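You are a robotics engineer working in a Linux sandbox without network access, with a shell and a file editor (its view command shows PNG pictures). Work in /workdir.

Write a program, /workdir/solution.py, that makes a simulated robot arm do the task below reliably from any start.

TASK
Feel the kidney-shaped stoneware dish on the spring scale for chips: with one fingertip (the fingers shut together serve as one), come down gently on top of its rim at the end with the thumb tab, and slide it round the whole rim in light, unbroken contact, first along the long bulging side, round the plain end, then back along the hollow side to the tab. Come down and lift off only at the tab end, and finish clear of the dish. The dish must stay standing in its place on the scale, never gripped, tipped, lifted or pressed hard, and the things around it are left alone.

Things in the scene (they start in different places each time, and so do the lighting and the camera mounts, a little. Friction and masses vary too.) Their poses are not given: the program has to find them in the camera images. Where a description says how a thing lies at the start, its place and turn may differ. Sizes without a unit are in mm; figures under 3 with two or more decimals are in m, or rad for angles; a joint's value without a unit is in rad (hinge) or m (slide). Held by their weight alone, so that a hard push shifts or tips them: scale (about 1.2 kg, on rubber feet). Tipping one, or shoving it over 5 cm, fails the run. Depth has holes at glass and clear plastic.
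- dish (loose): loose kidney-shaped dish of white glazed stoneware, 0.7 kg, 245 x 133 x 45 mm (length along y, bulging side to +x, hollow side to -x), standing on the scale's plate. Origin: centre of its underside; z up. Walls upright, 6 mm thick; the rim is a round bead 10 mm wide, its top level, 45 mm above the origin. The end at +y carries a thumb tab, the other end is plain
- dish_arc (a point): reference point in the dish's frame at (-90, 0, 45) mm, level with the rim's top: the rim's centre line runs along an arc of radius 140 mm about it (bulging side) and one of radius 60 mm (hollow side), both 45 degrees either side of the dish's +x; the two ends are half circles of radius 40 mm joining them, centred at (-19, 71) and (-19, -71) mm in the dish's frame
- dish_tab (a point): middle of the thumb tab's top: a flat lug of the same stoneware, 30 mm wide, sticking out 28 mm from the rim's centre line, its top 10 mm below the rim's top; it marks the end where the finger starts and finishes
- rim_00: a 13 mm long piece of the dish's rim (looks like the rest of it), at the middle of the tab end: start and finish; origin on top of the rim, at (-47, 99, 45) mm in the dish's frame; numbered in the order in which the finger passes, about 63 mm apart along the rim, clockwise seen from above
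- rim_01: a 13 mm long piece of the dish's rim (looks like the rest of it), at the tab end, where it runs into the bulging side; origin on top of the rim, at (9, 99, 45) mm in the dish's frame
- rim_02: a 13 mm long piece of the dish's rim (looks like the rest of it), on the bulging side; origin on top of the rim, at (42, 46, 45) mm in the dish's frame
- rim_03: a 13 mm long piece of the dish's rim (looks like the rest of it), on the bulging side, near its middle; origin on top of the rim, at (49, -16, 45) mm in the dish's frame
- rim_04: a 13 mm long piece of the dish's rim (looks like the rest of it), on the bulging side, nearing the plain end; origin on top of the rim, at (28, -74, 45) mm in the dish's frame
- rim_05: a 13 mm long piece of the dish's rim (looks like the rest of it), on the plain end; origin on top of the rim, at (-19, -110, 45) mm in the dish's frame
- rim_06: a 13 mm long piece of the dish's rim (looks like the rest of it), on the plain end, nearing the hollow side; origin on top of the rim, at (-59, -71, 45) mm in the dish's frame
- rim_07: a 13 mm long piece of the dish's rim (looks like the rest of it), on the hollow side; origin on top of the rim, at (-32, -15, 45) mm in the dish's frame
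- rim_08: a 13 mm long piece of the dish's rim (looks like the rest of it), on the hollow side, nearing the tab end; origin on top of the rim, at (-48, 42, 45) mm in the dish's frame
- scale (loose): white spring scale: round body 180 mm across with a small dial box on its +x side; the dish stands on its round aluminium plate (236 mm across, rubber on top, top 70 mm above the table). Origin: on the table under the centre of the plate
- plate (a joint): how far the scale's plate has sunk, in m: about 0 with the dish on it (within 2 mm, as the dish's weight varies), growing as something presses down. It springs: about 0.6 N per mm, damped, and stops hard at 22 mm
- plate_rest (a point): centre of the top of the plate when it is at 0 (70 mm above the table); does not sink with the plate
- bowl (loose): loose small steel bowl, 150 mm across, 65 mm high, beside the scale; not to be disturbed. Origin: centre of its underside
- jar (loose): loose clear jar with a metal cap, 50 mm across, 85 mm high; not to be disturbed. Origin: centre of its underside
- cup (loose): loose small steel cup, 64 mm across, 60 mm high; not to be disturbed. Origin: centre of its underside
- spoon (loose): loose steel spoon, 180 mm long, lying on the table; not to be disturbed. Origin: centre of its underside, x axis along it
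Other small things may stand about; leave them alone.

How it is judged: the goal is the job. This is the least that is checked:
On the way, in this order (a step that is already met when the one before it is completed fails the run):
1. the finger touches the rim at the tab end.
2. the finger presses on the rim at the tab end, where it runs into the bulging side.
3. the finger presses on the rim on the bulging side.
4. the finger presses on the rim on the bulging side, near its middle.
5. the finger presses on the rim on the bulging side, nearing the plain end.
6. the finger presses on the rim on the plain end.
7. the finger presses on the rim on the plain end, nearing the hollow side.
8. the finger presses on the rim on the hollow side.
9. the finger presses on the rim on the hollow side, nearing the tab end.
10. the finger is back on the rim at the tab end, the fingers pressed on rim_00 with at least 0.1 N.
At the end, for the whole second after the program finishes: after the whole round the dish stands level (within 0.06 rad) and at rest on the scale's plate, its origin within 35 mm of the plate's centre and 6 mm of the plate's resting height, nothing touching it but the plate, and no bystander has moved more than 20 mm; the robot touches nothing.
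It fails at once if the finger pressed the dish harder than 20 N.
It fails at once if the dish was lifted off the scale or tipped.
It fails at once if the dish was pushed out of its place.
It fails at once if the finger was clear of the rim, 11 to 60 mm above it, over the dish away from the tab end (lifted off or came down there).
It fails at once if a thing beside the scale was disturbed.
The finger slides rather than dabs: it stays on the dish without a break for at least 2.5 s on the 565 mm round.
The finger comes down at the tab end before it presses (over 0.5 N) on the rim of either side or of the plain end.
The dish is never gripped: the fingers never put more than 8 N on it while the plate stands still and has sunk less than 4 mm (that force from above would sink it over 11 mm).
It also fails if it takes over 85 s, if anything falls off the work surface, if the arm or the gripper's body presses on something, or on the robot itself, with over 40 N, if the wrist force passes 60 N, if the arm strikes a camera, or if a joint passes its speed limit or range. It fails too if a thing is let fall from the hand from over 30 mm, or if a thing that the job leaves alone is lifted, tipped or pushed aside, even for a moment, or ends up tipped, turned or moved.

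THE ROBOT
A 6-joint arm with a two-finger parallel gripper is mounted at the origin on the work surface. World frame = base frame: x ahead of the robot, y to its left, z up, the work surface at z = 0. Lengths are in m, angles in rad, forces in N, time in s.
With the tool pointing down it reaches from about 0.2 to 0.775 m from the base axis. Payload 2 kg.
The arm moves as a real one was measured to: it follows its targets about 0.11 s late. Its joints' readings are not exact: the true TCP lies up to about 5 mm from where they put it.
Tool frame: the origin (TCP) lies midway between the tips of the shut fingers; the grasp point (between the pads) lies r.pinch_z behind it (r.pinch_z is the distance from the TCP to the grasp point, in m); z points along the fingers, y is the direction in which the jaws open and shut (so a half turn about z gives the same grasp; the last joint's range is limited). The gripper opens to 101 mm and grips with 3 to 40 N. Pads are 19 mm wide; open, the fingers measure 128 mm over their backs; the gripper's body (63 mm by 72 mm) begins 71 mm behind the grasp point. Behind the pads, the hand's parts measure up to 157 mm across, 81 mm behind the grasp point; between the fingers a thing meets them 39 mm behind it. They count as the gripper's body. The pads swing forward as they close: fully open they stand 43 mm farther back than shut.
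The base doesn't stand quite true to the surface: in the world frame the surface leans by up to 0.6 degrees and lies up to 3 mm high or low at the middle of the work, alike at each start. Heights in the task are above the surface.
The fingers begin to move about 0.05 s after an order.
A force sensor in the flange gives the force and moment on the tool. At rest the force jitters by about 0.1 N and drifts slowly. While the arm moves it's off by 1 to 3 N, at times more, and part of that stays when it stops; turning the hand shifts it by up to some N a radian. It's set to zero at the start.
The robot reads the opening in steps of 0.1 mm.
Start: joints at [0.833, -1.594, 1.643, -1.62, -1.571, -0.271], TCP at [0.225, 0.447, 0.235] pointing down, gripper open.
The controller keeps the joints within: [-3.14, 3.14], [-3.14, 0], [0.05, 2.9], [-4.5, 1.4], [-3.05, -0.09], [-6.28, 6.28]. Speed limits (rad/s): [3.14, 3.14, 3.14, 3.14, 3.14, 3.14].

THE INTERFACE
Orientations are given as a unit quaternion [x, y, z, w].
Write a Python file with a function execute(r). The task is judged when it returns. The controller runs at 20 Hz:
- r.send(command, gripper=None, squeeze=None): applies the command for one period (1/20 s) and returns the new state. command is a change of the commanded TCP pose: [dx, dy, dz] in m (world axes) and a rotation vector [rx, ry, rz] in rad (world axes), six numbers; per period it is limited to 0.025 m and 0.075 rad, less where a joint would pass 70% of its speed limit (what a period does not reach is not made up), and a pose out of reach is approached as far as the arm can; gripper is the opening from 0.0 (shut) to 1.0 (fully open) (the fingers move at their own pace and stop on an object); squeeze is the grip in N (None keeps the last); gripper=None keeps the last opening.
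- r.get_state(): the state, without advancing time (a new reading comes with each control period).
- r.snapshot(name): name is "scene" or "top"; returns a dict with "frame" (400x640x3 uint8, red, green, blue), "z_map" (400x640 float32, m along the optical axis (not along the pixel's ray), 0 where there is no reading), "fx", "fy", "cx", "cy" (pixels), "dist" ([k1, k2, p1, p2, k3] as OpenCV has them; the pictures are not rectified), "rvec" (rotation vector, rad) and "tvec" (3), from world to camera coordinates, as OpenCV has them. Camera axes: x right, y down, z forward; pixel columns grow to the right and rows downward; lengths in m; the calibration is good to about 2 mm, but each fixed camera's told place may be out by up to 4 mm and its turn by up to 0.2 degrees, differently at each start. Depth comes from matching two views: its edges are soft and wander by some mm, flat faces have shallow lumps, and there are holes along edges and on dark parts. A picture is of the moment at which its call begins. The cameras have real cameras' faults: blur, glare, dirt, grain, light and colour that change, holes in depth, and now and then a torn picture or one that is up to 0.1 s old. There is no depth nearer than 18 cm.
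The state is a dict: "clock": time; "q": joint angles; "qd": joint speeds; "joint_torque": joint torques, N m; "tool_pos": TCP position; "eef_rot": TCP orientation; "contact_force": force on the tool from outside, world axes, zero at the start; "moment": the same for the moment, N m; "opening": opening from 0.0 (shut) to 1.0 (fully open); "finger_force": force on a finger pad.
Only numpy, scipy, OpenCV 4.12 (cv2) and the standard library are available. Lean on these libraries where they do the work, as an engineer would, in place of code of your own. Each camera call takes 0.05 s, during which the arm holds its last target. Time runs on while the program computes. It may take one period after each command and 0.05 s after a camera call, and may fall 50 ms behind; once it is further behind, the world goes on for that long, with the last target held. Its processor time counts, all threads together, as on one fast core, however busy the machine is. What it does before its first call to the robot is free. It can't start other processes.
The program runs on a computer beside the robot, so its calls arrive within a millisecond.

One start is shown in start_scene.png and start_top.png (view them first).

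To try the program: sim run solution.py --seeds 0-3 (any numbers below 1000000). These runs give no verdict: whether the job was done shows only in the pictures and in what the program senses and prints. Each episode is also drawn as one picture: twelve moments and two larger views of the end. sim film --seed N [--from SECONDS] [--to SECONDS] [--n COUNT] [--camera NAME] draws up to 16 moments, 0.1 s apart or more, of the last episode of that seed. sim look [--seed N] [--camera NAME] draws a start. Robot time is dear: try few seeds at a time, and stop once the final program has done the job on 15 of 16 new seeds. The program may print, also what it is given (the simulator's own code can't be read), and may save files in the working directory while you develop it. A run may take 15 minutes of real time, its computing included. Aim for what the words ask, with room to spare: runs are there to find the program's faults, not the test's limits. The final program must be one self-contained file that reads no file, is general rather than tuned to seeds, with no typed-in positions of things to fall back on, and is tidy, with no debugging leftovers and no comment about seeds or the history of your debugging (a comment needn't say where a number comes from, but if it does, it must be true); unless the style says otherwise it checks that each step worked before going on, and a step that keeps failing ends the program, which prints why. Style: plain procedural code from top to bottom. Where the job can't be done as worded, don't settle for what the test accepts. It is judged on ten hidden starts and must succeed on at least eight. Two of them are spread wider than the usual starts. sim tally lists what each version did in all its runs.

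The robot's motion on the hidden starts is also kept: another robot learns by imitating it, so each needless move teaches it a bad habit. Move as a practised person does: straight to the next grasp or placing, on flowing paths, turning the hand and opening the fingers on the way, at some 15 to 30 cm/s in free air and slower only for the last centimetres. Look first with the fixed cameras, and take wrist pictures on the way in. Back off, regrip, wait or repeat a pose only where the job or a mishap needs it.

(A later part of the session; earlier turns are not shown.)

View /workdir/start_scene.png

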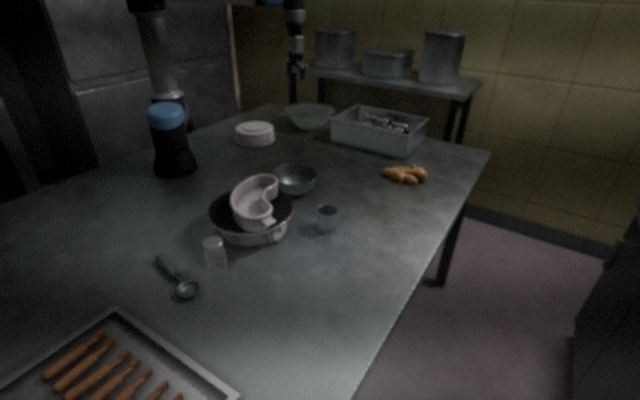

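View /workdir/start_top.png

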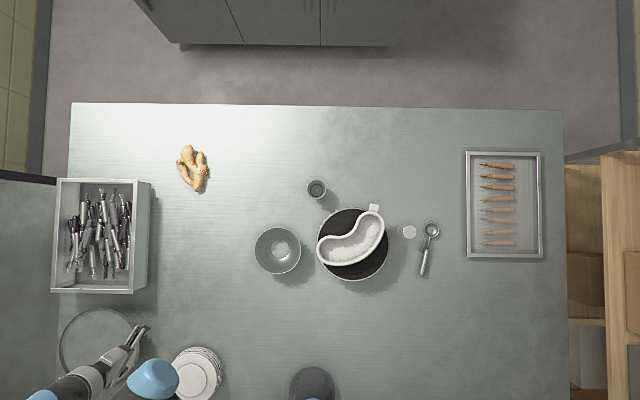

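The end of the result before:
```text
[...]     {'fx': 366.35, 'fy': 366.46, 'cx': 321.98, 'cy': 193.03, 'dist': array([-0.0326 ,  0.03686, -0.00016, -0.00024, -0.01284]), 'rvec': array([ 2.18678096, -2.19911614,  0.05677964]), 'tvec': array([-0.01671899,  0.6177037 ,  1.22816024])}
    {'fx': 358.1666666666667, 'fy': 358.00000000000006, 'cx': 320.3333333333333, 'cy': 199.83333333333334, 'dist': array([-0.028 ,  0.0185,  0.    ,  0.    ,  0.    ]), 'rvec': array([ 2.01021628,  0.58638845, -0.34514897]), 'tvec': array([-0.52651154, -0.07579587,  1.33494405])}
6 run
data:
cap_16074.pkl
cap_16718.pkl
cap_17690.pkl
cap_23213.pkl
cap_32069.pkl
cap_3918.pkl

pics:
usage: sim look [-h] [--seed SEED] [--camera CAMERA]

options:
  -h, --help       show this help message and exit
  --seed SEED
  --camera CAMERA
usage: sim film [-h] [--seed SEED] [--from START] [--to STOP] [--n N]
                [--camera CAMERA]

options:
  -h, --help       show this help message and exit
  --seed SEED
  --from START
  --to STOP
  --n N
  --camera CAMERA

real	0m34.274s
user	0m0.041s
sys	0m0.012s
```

```bash
cd /workdir; cat > v.py <<'E'
import numpy as np,pickle,cv2
ks=[17690,32069,16074,23213,3918,16718]
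def cloud(s):
    K=np.array([[s['fx'],0,s['cx']],[0,s['fy'],s['cy']],[0,0,1]])
    u,v=np.meshgrid(np.arange(640.),np.arange(400.))
    n=cv2.undistortPoints(np.stack([u,v],-1).reshape(-1,1,2),K,s['dist']).reshape(400,640,2)
    p=np.dstack([n,np.ones((400,640))])*s['z_map'][...,None]
    R=cv2.Rodrigues(s['rvec'])[0]
    return (p-s['tvec'])@R
if __name__=='__main__':
  rows=[];full=[]
  for k in ks:
    d=pickle.load(open(f'data/cap_{k}.pkl','rb'))
    row=[]
    full.append(d['top'][0]['frame'][...,::-1])
    for n,(x,y) in(('top',(260,170)),('scene',(190,130))):
        s=d[n][0];P=cloud(s)
        h=cv2.applyColorMap(np.clip(P[...,2]/.14*255,0,255).astype('uint8'),cv2.COLORMAP_TURBO);h[s['z_map']==0]=0
        for im in(s['frame'][...,::-1],h): row.append(cv2.resize(im[y:y+140,x:x+150],None,fx=3,fy=3,interpolation=cv2.INTER_NEAREST))
    rows.append(np.hstack(row))
  cv2.imwrite('a.png',np.vstack(rows[:3]));cv2.imwrite('b.png',np.vstack(rows[3:]))
  cv2.imwrite('c.png',np.vstack([np.hstack(full[i:i+2]) for i in(0,2,4)]))
E
python3 v.py
```

View /workdir/a.png

View /workdir/c.png

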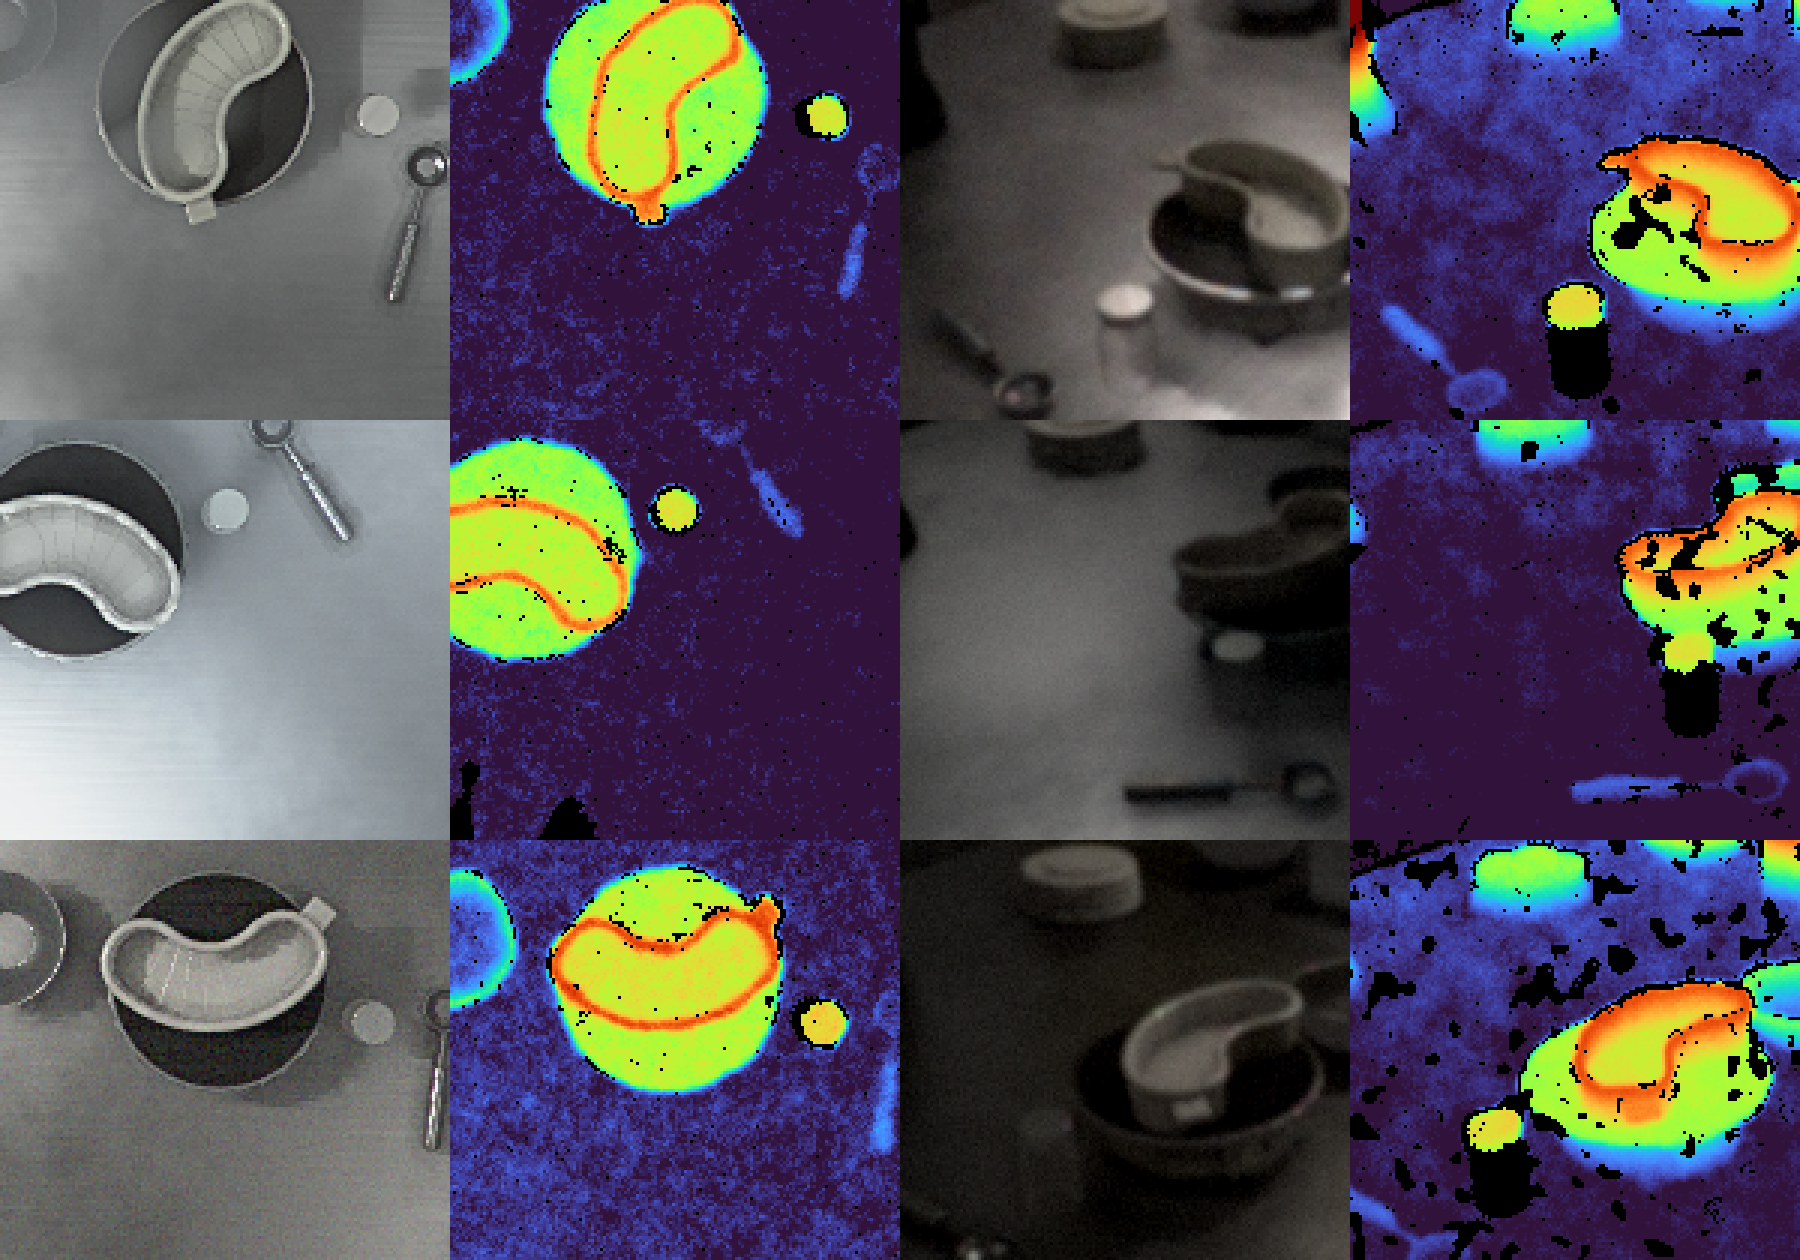

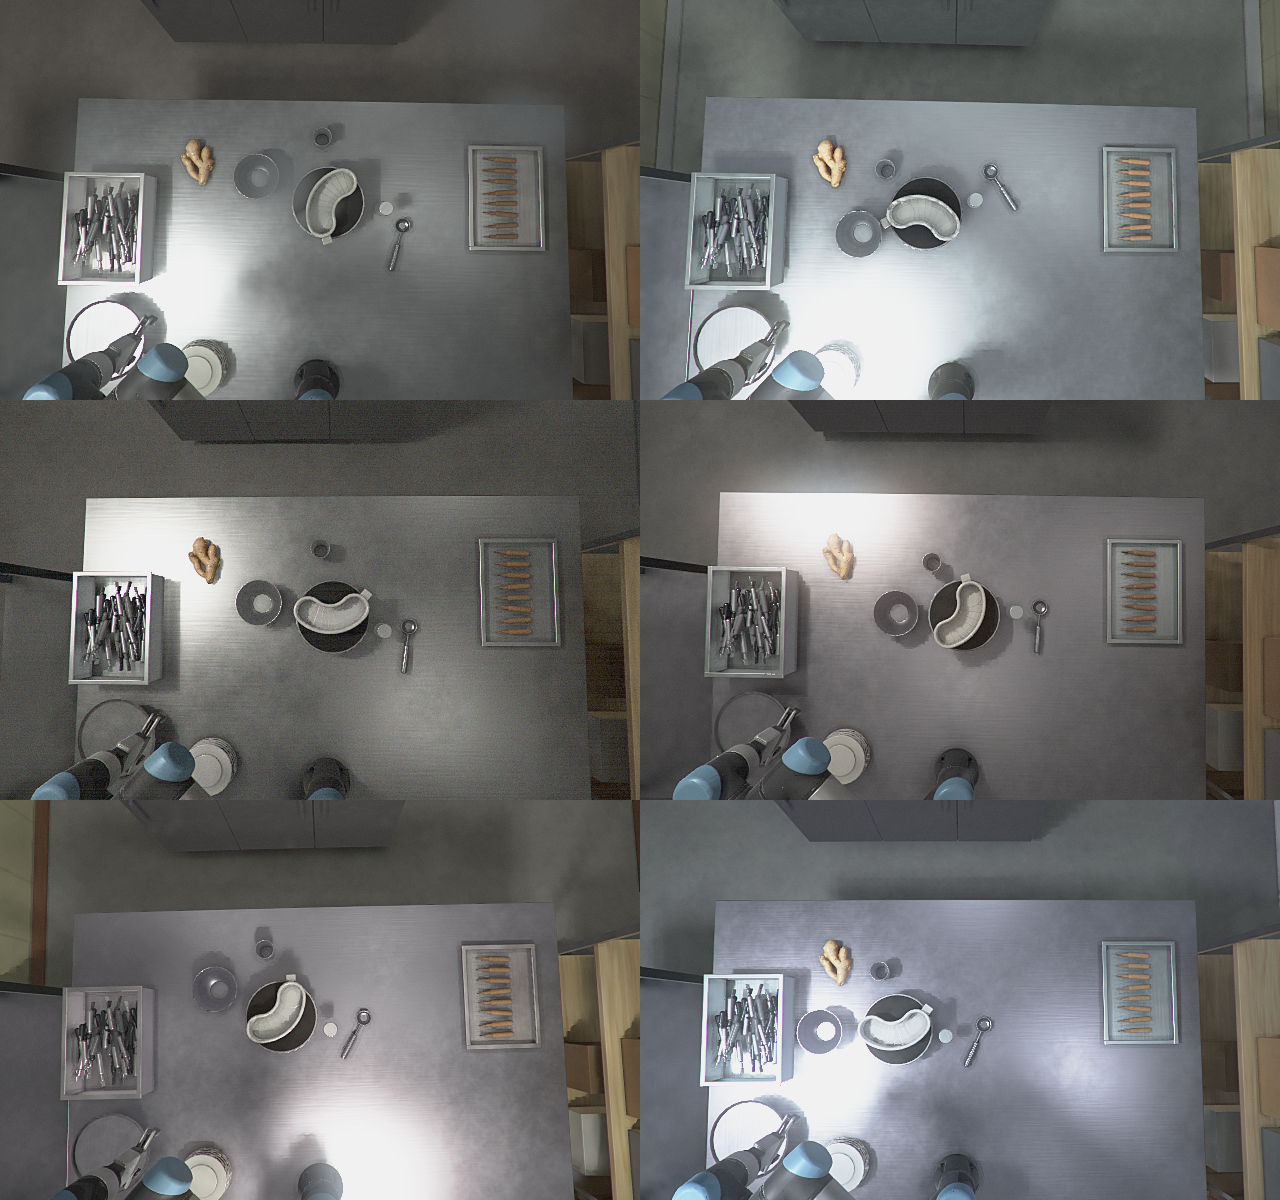

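```bash
cd /workdir; cat > per.py <<'E'
import numpy as np, cv2
from scipy.optimize import least_squares
from scipy.spatial.transform import Rotation
ARC=np.array([-.09,0.]); 
def rot2(a): return np.array([[np.cos(a),-np.sin(a)],[np.sin(a),np.cos(a)]])
def cloud(shots):
    s=shots[0]
    z=np.sort(np.stack([x['z_map'] for x in shots]),0); n=(z>0).sum(0); N=len(shots)
    lo=np.take_along_axis(z,np.clip(N-n+(n-1)//2,0,N-1)[None],0)[0]; hi=np.take_along_axis(z,np.clip(N-n+n//2,0,N-1)[None],0)[0]
    z=(lo+hi)/2
    v,u=np.nonzero(z)
    K=np.array([[s['fx'],0,s['cx']],[0,s['fy'],s['cy']],[0,0,1]])
    n=cv2.undistortPoints(np.c_[u,v].astype(float)[:,None],K,s['dist'])[:,0]
    return (np.c_[n,np.ones(len(n))]*z[v,u,None]-s['tvec'])@cv2.Rodrigues(s['rvec'])[0]
def rimdist(p):
    q=p-ARC; a=np.clip(np.arctan2(q[...,1],q[...,0]),-np.pi/4,np.pi/4)
    return np.hypot(q[...,0]-.1*np.cos(a),q[...,1]-.1*np.sin(a))-.04
def table(P):
    q=P[(abs(P[:,2])<.02)&(np.hypot(P[:,0],P[:,1])<.8)&(P[:,0]>.15)][::10]
    A=np.c_[q[:,:2],np.ones(len(q))]
    return least_squares(lambda c:A@c-q[:,2],np.zeros(3),jac=lambda c:A.copy(),loss='cauchy',f_scale=.002).x
def coarse(P,h):
    C=.004;o=np.array([0,-.7])
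    q=P[(h>.097)&(h<.13),:2]
    g=np.histogram2d(q[:,0],q[:,1],bins=[225,350],range=[[0,.9],[-.7,.7]])[0].clip(0,1).astype('f4')
    t=np.stack(np.meshgrid(np.arange(-38,39),np.arange(-38,39),indexing='ij'),-1)*C
    best=(-1,)
    for a in np.radians(np.arange(0,360,6)):
        T=np.exp(-.5*(rimdist(t@rot2(a))/.005)**2).astype('f4')
        _,m,_,(j,i)=cv2.minMaxLoc(cv2.matchTemplate(g,T,cv2.TM_CCOEFF_NORMED))
        if m>best[0]: best=(m,np.r_[o+(np.array([i,j])+38.5)*C,a])
    return best
def fine(P,h,pose,lo=.1):
    for _ in range(2):
        l=(P[:,:2]-pose[:2])@rot2(pose[2])
        m=(h>lo)&(h<.13)&(abs(rimdist(l))<.014)&(np.hypot(*(l-[-.057,.109]).T)>.026)
        q=P[m,:2]
        f=least_squares(lambda p:rimdist((q-p[:2])@rot2(p[2])),pose,loss='soft_l1',f_scale=.004);pose=f.x
    return pose,len(q),f.fun.mean(),f.fun.std(),np.percentile(h[m],80)
def rim(s):
    L=np.array([.04*np.pi/2,.14*np.pi/2,.04*np.pi,.06*np.pi/2,.04*np.pi/2]);S=np.r_[0,np.cumsum(L)]
    ss=np.linspace(0,S[-1],2001); H=np.radians([45,-45,-135,-315,-225,-315])
    hd=np.interp((ss[1:]+ss[:-1])/2,S,H)
    p0=ARC+.1*np.array([.70711,.70711])+.04*np.array([-.70711,.70711])
    xy=p0+np.r_[[[0,0]],np.cumsum(np.c_[np.cos(hd),np.sin(hd)],0)*ss[1]]
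    return np.stack([np.interp(s%S[-1],ss,xy[:,0]),np.interp(s%S[-1],ss,xy[:,1])],-1),np.interp(s,S,H)
E
cat > t.py <<'E'
from per import *
import pickle,time
np.set_printoptions(precision=4,suppress=True,linewidth=200)
for k in [17690,32069,16074,23213,3918,16718]:
    d=pickle.load(open(f'data/cap_{k}.pkl','rb'));t=time.process_time()
    P=cloud(d['top'][:3]);c=table(P);h=P[:,2]-P[:,:2]@c[:2]-c[2]
    m,p=coarse(P,h);f=fine(P,h,p);print(k,m,time.process_time()-t,'\n  ',f[0],np.array(f[1:]),c,c@[.55,0,1])
    P=cloud(d['scene'][:3]);c=table(P);h=P[:,2]-P[:,:2]@c[:2]-c[2]
    g=fine(P,h,f[0],.106);print('  ',g[0]-f[0],np.array(g[1:]),c,c@[.55,0,1])
for n in('top','scene'):s=d[n][0];print(-s['tvec']@cv2.Rodrigues(s['rvec'])[0])
print(rim(np.arange(10)*.0628))
E
python3 t.py
```

```text
17690 0.8201417922973633 0.620875759 
   [ 0.5995 -0.024   1.1094] [429.       0.       0.0026   0.1101] [-0.0046  0.0079  0.0013] -0.0012663033620217772
   [ 0.0025 -0.0039 -0.0141] [409.      -0.0006   0.0037   0.1122] [-0.0026  0.0106  0.0047] 0.003287693610758503
32069 0.7616143226623535 0.7082534090000001 
   [0.5587 0.0915 6.0278] [397.      -0.0019   0.0024   0.1085] [-0.0016  0.0116  0.    ] -0.0008800291681503498
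   [ 0.0064 -0.0075  0.0123] [275.      -0.001    0.0035   0.1098] [-0.0009  0.0089  0.0001] -0.00045614261046704864
16074 0.8448070287704468 0.7144308989999999 
   [ 0.5423 -0.0165  3.2124] [475.      -0.0006   0.0028   0.1104] [-0.0025  0.0092  0.0057] 0.0043621813924310335
   [-0.0028 -0.0024  0.0055] [409.      -0.001    0.0036   0.112 ] [-0.0038  0.0102  0.0045] 0.002435026152590888
23213 0.7994322180747986 0.7583047929999998 
   [ 0.5253 -0.0239  4.2068] [421.      -0.0004   0.0026   0.1098] [-0.0036  0.0052  0.0015] -0.0004892117432454719
   [ 0.0001  0.0019 -0.0085] [335.      -0.0011   0.0034   0.1109] [-0.0013  0.0068 -0.0021] -0.0028406435445371137
3918 0.8345713019371033 0.7791912320000005 
   [0.5693 0.1109 3.9408] [426.      -0.0002   0.0027   0.1099] [-0.0022  0.0091 -0.0049] -0.0060801394166396655
   [-0.0009 -0.0027  0.016 ] [288.      -0.0016   0.0035   0.1122] [-0.0051  0.0071  0.0046] 0.001816137831882933
16718 0.7772900462150574 0.7646884869999999 
   [0.4924 0.1902 3.295 ] [429.      -0.001    0.0027   0.1098] [-0.0028  0.0086  0.0013] -0.00024225491269339993
   [-0.0003 -0.0048  0.0141] [245.      -0.0011   0.0044   0.1111] [-0.0034  0.0059  0.0026] 0.0006985239135804643
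[ 0.5504 -0.0228  1.2597]
[ 1.0913 -0.7336  0.5796]
(array([[-0.0476,  0.099 ],
       [ 0.009 ,  0.099 ],
       [ 0.0421,  0.0463],
       [ 0.0491, -0.0156],
       [ 0.0286, -0.0744],
       [-0.0191, -0.1107],
       [-0.0593, -0.0709],
       [-0.0321, -0.0157],
       [-0.0474,  0.0422],
       [-0.0478,  0.0988]]), array([ 0.7854, -0.7846, -1.2337, -1.6823, -2.1309, -3.1376, -4.7076, -4.9779, -3.9312, -5.4906]))
```

```bash
cd /workdir; (cat per.py; cat <<'E'
import pickle
def execute(r):
    log=[];shots={}
    P=cloud([r.snapshot('top') for _ in range(3)]);c=table(P);h=P[:,2]-P[:,:2]@c[:2]-c[2]
    pose=fine(P,h,coarse(P,h)[1])[0]
    def W(s):
        xy=pose[:2]+rot2(pose[2])@rim(s)[0]; return np.r_[xy,xy@c[:2]+c[2]+.115]
    st=r.get_state();cmd=st['tool_pos'].copy()
    def step(p,tag):
        nonlocal cmd
        s=r.send(np.r_[p-cmd,0,0,0],gripper=0.);cmd=p.copy();log.append(dict(s,cmd=cmd,tag=tag));return s
    def go(p,T,tag):
        a=cmd.copy()
        for u in np.linspace(0,1,int(T*20)+1)[1:]: step(a+(p-a)*u**3*(10-15*u+6*u*u),tag)
    def snap(n): shots[n]=dict(top=[r.snapshot('top') for _ in range(3)],scene=[r.snapshot('scene') for _ in range(3)],st=r.get_state())
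    Z=np.array([0,0,1.])
    go(W(0)+.03*Z,3,'fly');go(cmd,.5,'wait');snap('hover')
    go(W(0)+.01*Z,.6,'down')
    for i in range(32): step(cmd-.0005*Z,'touch')
    go(cmd,1,'wait2');snap('on')
    for s in np.linspace(0,.5654,220): step(W(s)-.006*Z,'round')
    go(cmd,1,'wait3')
    n=np.r_[rot2(pose[2])@[-.7071,.7071],0];p=cmd.copy()
    go(p+.007*n,1.5,'out');go(p-.007*n,3,'in');go(p+.02*n,5,'out2')
    go(cmd+.04*Z,1.5,'up');go(cmd,.5,'wait4')
    pickle.dump(dict(log=log,shots=shots,pose=pose,c=c),open('data/ex.pkl','wb'))
E
) > ex.py; sim run ex.py --seeds 3; ls pics
cat > plot.py <<'E'
import numpy as np,cv2
def plot(t,panels,fn,marks=()):
    W,H=1600,210;out=[]
    for name,Y in panels:
        Y=np.array(Y,float).reshape(len(t),-1);im=np.full((H,W,3),255,'u1');lo,hi=np.nanmin(Y),np.nanmax(Y)+1e-9
        X=lambda x:(60+(x-t[0])/(t[-1]-t[0])*(W-70));Yp=lambda y:H-12-(y-lo)/(hi-lo)*(H-30)
        st=10**np.floor(np.log10((hi-lo)/2));st*=2 if (hi-lo)/st>10 else 1
        for y in np.arange(np.ceil(lo/st),hi/st)*st:
            cv2.line(im,(60,int(Yp(y))),(W,int(Yp(y))),(220,)*3);cv2.putText(im,'%.3g'%y,(2,int(Yp(y))+4),0,.4,(0,0,0))
        for m,l in marks: cv2.line(im,(int(X(m)),0),(int(X(m)),H),(170,)*3);cv2.putText(im,l,(int(X(m)),H-2),0,.35,(0,0,0))
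        for j in range(Y.shape[1]):
            ok=np.isfinite(Y[:,j]);cv2.polylines(im,[np.c_[X(t[ok]),Yp(Y[ok,j])].astype('i4')],False,[(0,0,220),(0,150,0),(220,0,0),(0,0,0),(200,0,200),(0,180,200)][j],1,cv2.LINE_AA)
        cv2.putText(im,name,(70,14),0,.5,(0,0,0));out.append(im)
    cv2.imwrite(fn,np.vstack(out))
E
cat > t2.py <<'E'
from per import *;from plot import *;import pickle
d=pickle.load(open('data/ex.pkl','rb'));L=d['log'];g=lambda k:np.array([l[k] for l in L])
t=g('clock');F=g('contact_force');M=g('moment');tag=g('tag')
marks=[(t[i],tag[i]+' %.1f'%t[i]) for i in range(len(t)) if i==0 or tag[i]!=tag[i-1]]
plot(t,[('F',F),('M',M),('err',np.clip(1e3*(g('tool_pos')-g('cmd')),-10,10)),('z',np.clip(g('tool_pos')[:,2],0,.13)),('qd',g('qd')),('ff',np.c_[g('finger_force'),g('opening')])],'a.png',marks)
row=[]
for n in('hover','on'):
  rr=[]
  for cam in('top','scene'):
    s=d['shots'][n][cam][0];K=np.array([[s['fx'],0,s['cx']],[0,s['fy'],s['cy']],[0,0,1]])
    u,v=cv2.projectPoints(d['shots'][n]['st']['tool_pos'][None],s['rvec'],s['tvec'],K,s['dist'])[0].ravel().astype(int)
    z0=(cv2.Rodrigues(s['rvec'])[0]@d['shots'][n]['st']['tool_pos']+s['tvec'])[2]
    h=cv2.applyColorMap(np.clip((s['z_map']-z0+.15)/.3*255,0,255).astype('uint8'),cv2.COLORMAP_TURBO);h[s['z_map']==0]=0
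    for im in(cv2.convertScaleAbs(s['frame'][...,::-1],alpha=1.5),h):
        x=cv2.resize(im[v-55:v+35,u-45:u+45],None,fx=5,fy=5,interpolation=cv2.INTER_CUBIC);cv2.circle(x,(227,277),3,(0,0,255));rr.append(x)
  row.append(np.hstack(rr))
cv2.imwrite('b.png',np.vstack(row))
E
python3 t2.py
```

View /workdir/a.png

View /workdir/b.png

```text
seed 3: ran (32.46 s, 0.21 s of it while the program computed)
  peaks (forces smoothed over 0.04 s; joint_speed as a share of its limit): {'wrist_N': 1.64, 'joint_speed': 0.25}
seed 3 drawn, picture: /workdir/pics/film_7_3.png
1 run
film_7_3.png
```

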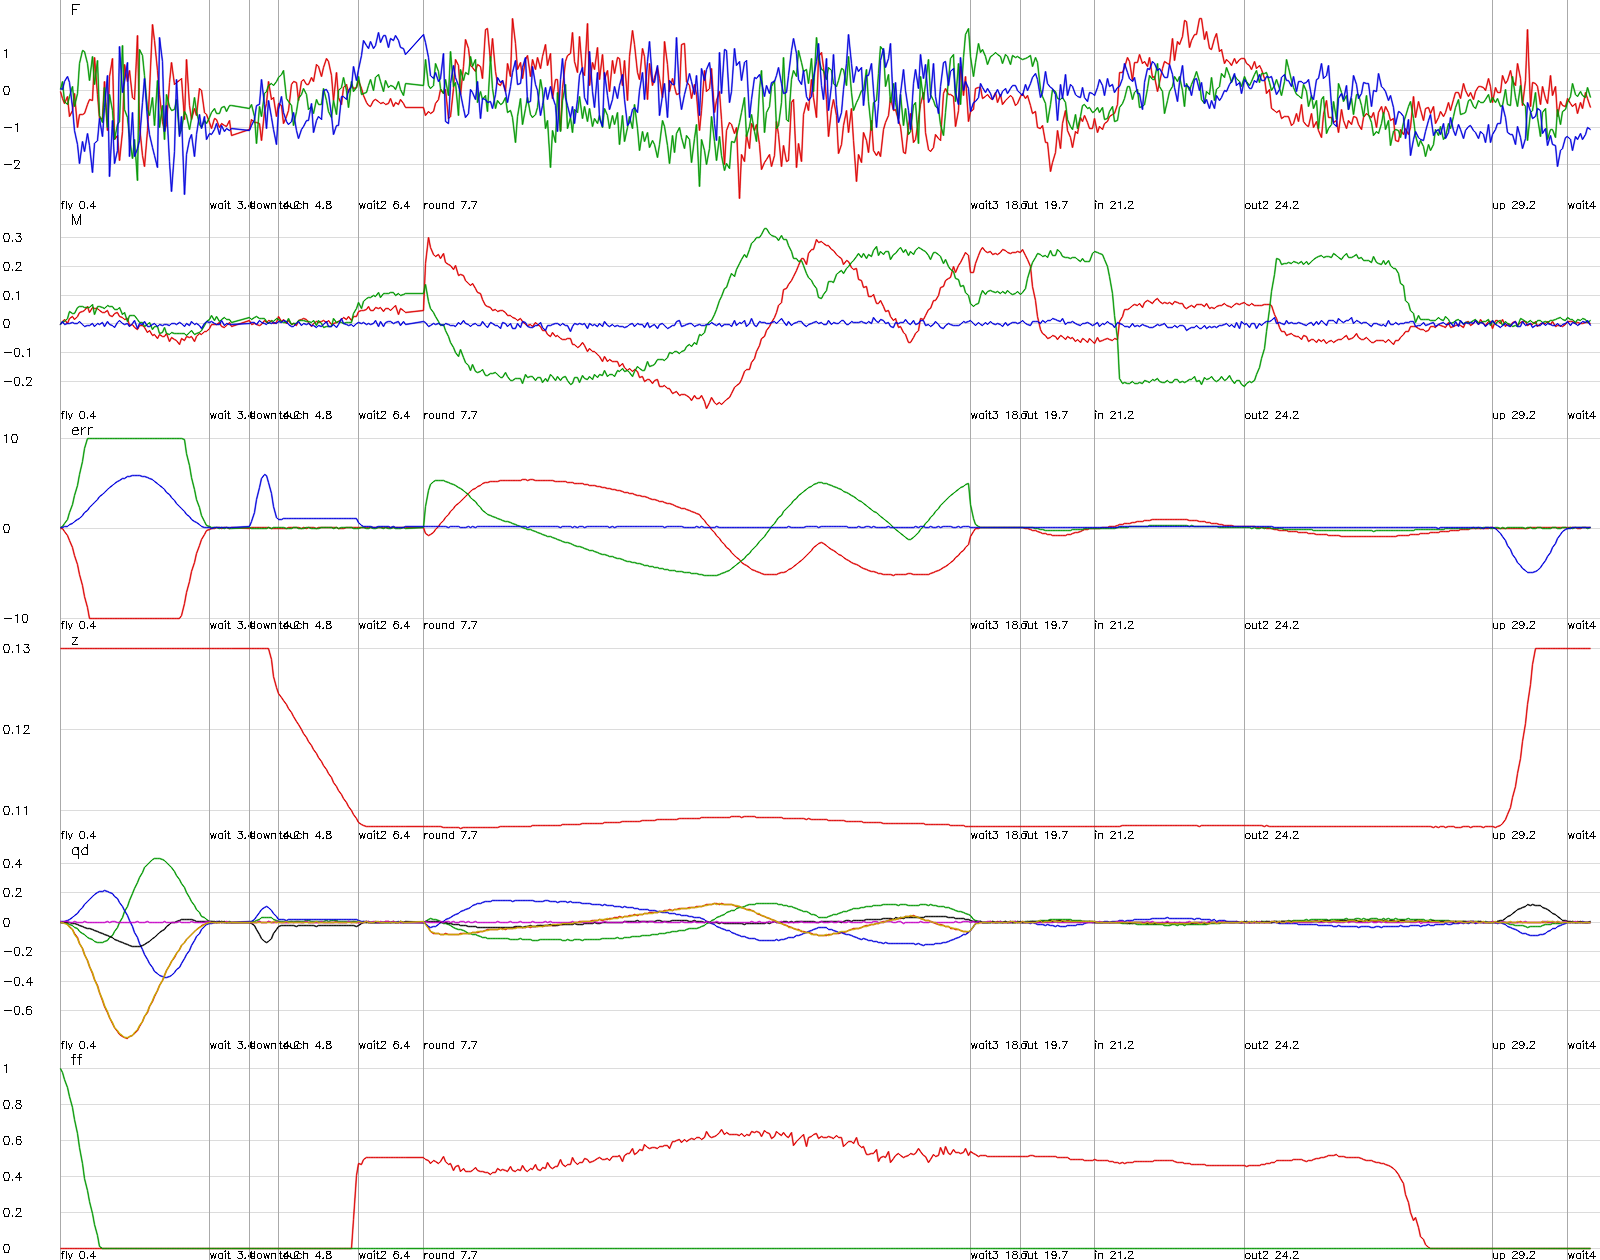

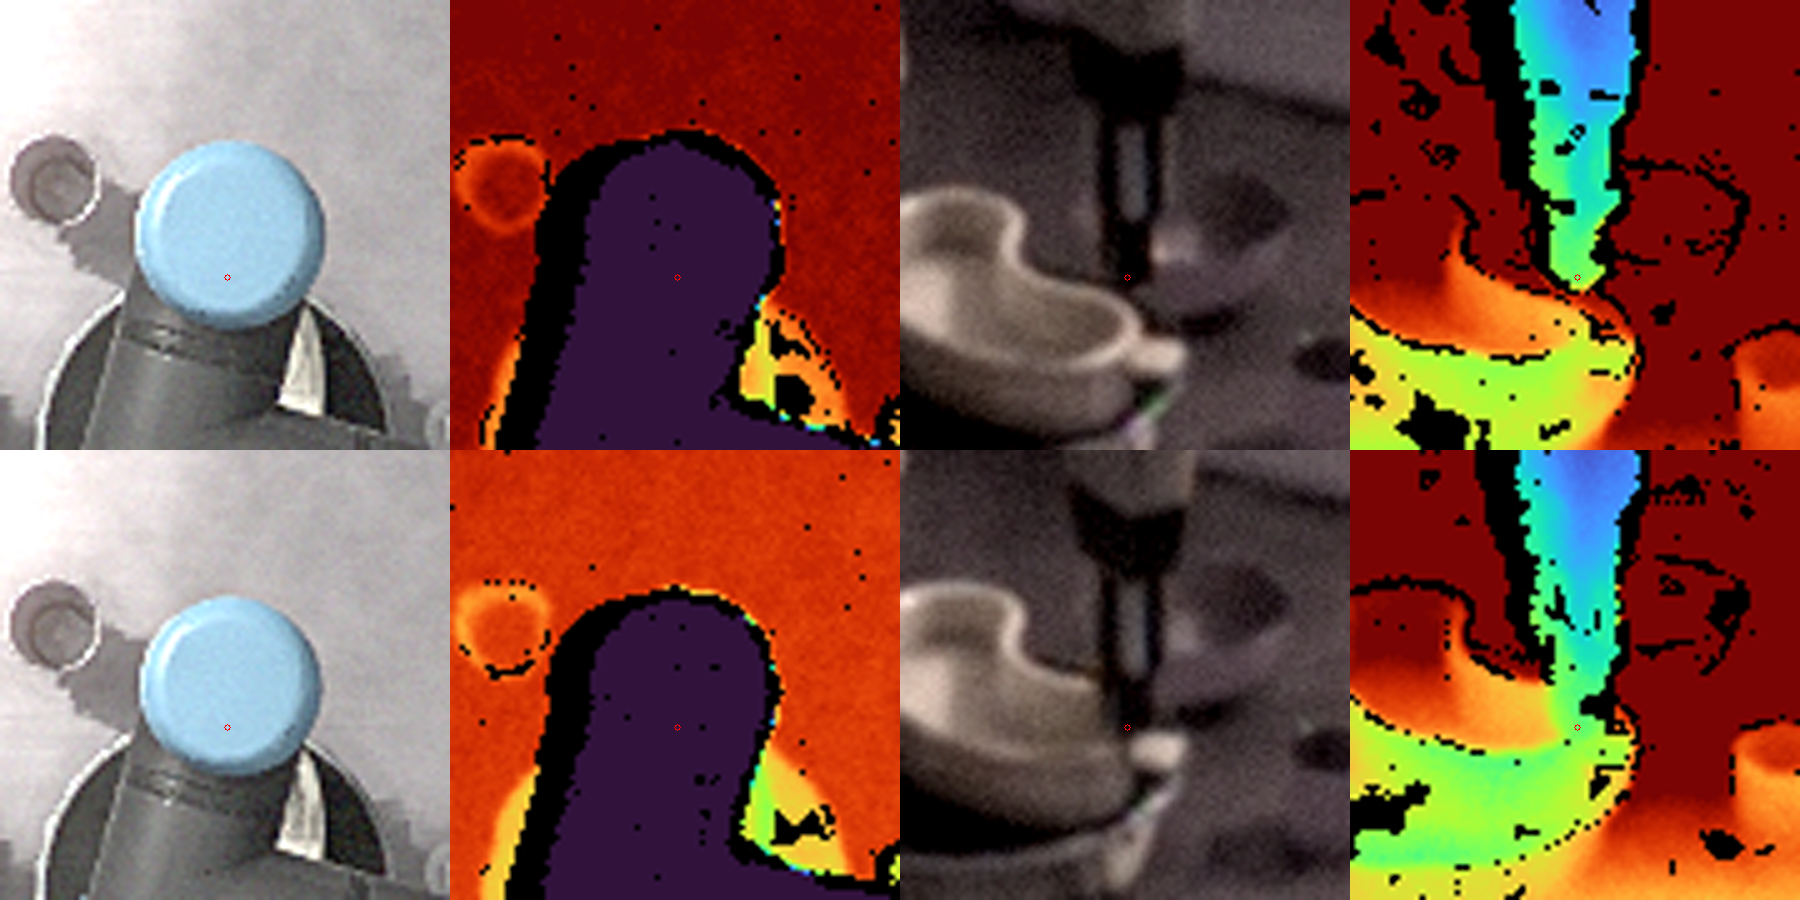

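```bash
cd /workdir; (cat per.py; cat <<'E'
import pickle
def execute(r):
    log=[];shots={}
    P=cloud([r.snapshot('top') for _ in range(3)]);c=table(P);h=P[:,2]-P[:,:2]@c[:2]-c[2]
    pose=fine(P,h,coarse(P,h)[1])[0]
    def W(s):
        xy=pose[:2]+rot2(pose[2])@rim(s)[0]; return np.r_[xy,xy@c[:2]+c[2]+.115]
    st=r.get_state();cmd=st['tool_pos'].copy()
    def step(p,tag,w=0):
        nonlocal cmd
        s=r.send(np.r_[p-cmd,0,0,w],gripper=0.);cmd=p.copy();log.append(dict(s,cmd=cmd,tag=tag));return s
    def go(p,T,tag,w=0):
        a=cmd.copy();e0=0
        for u in np.linspace(0,1,int(T*20)+1)[1:]:
            e=u**3*(10-15*u+6*u*u);step(a+(p-a)*e,tag,w*(e-e0));e0=e
    Z=np.array([0,0,1.])
    n=np.r_[rot2(pose[2])@[-.7071,.7071],0]
    X=Rotation.from_quat(st['eef_rot']).as_matrix()[:,0]
    w=(np.arctan2(n[1],n[0])-np.arctan2(X[1],X[0])+np.pi/2)%np.pi-np.pi/2
    go(W(0)+.02*Z,3,'fly',w)
    for ax in 'xy':
      for sg in(1,-1):
        go(W(0)+.003*Z,.7,'down')
        for i in range(40):
            if step(cmd-.0004*Z,'touch')['finger_force']>.55:break
        go(cmd,.5,'w')
        for i in range(70):
            if step(cmd+sg*.0004*n,ax+str(sg))['finger_force']<.02:break
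        go(cmd+.012*Z,.5,'up')
      if ax=='x':go(W(0)+.005*Z,2.2,'turn',np.pi/2)
    pickle.dump(dict(log=log,pose=pose,c=c,n=n,p0=W(0)),open('data/ex2.pkl','wb'))
E
) > ex.py; sim run ex.py --seeds 3
cat > t3.py <<'E'
from per import *;from plot import *;import pickle
np.set_printoptions(precision=3,suppress=True,linewidth=200)
d=pickle.load(open('data/ex2.pkl','rb'));L=d['log'];g=lambda k:np.array([l[k] for l in L])
t=g('clock');F=g('contact_force');M=g('moment');tag=g('tag');n=d['n'];p=(g('tool_pos')-d['p0'])*1e3;ff=g('finger_force')
marks=[(t[i],tag[i]) for i in range(len(t)) if i==0 or tag[i]!=tag[i-1]]
tt=np.cross([0,0,1],n)
plot(t,[('F',np.c_[F@n,F@tt,F[:,2]]),('M',np.c_[M@tt,M@n]),('Mz',M[:,2]),('n',np.clip(p@n,-25,25)),('z',np.clip(p[:,2],-20,5)),('ff',ff)],'a.png',marks)
for k in('x1','x-1','y1','y-1'):
    m=tag==k;print(k,p[m][0,2]);print(np.c_[p[m]@n,ff[m],M[m]@tt][::2].T)
m=np.nonzero(tag=='touch')[0][0];print(np.c_[p[:,2],ff][m+15:m+32].T)
L=pickle.load(open('data/ex.pkl','rb'))['log'];M=g('moment');tag=g('tag');z=M[tag=='round',2];z=z-z.mean();print(z.std(),[round(np.mean(z[k:]*z[:-k])/z.var(),2) for k in range(1,10)])
E
python3 t3.py
```

View /workdir/a.png

```text
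seed 3: ran (26.97 s, 0.12 s of it while the program computed)
  peaks (forces smoothed over 0.04 s; joint_speed as a share of its limit): {'wrist_N': 1.89, 'joint_speed': 0.42}
seed 3 drawn, picture: /workdir/pics/film_8_3.png
1 run
x1 -6.866529761280438
[[ 0.044  0.454  1.185  1.963  2.751  3.555  4.356  5.164  5.957  6.751  7.562  8.364  9.201 10.031 10.843 11.631 12.412]
 [ 0.768  0.779  0.777  0.777  0.776  0.775  0.772  0.775  0.768  0.764  0.729  0.71   0.593  0.467  0.33   0.18   0.004]
 [ 0.199  0.353  0.365  0.358  0.356  0.352  0.352  0.348  0.338  0.326  0.302  0.29   0.197  0.092  0.022 -0.031  0.017]]
x-1 -6.853726887616457
[[  0.03   -0.259  -0.986  -1.772  -2.579  -3.377  -4.172  -4.989  -5.769  -6.578  -7.383  -8.169  -8.983  -9.788 -10.594 -11.433 -12.248 -13.073 -13.894 -14.72  -15.54  -16.38  -17.183]
 [  0.773   0.755   0.738   0.737   0.736   0.736   0.735   0.735   0.734   0.734   0.733   0.732   0.731   0.721   0.683   0.628   0.557   0.459   0.288   0.335   0.251   0.139   0.02 ]
 [  0.125  -0.335  -0.324  -0.329  -0.333  -0.323  -0.331  -0.335  -0.328  -0.321  -0.335  -0.324  -0.329  -0.291  -0.247  -0.214  -0.165  -0.095  -0.064  -0.028  -0.007   0.025   0.   ]]
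y1 -6.834911373583358
[[ 0.046  0.437  1.187  1.974  2.787  3.575  4.346  5.154  5.949  6.767  7.567  8.381  9.166  9.98  10.789 11.612 12.429 13.233 14.034 14.792]
 [ 0.766  0.769  0.772  0.777  0.765  0.732  0.761  0.773  0.775  0.776  0.776  0.777  0.777  0.764  0.665  0.547  0.414  0.295  0.143  0.001]
 [ 0.202  0.317  0.314  0.314  0.304  0.325  0.379  0.371  0.369  0.356  0.338  0.334  0.333  0.316  0.255  0.155  0.075  0.003 -0.005  0.019]]
y-1 -6.85492763734255
[[  0.026  -0.28   -1.004  -1.799  -2.602  -3.405  -4.195  -5.012  -5.806  -6.599  -7.397  -8.178  -8.98   -9.79  -10.573 -11.377 -12.198 -13.012 -13.827 -14.625 -15.457 -16.294 -17.121 -17.968
  -18.774 -19.592]
 [  0.764   0.738   0.749   0.726   0.733   0.732   0.731   0.724   0.677   0.68    0.711   0.803   0.712   0.713   0.713   0.71    0.701   1.039   0.624   0.61    0.552   0.429   0.334   0.211
    0.088   0.   ]
 [  0.137  -0.286  -0.289  -0.28   -0.292  -0.286  -0.283  -0.265  -0.223  -0.256  -0.322  -0.287  -0.311  -0.317  -0.331  -0.322  -0.285  -0.31   -0.204  -0.215  -0.145  -0.068  -0.028   0.006
    0.021   0.01 ]]
[[-2.571 -2.961 -3.374 -3.776 -4.184 -4.556 -4.947 -5.335 -5.7   -6.088 -6.449 -6.702 -6.83  -6.848 -6.862 -6.872 -6.851]
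 [ 0.     0.     0.     0.     0.108  0.107  0.323  0.44   0.543  0.651  0.728  0.735  0.757  0.767  0.77   0.77   0.771]]
0.007589857333514505 [np.float64(0.26), np.float64(0.15), np.float64(0.21), np.float64(0.13), np.float64(0.19), np.float64(0.33), np.float64(0.23), np.float64(0.17), np.float64(0.17)]
```

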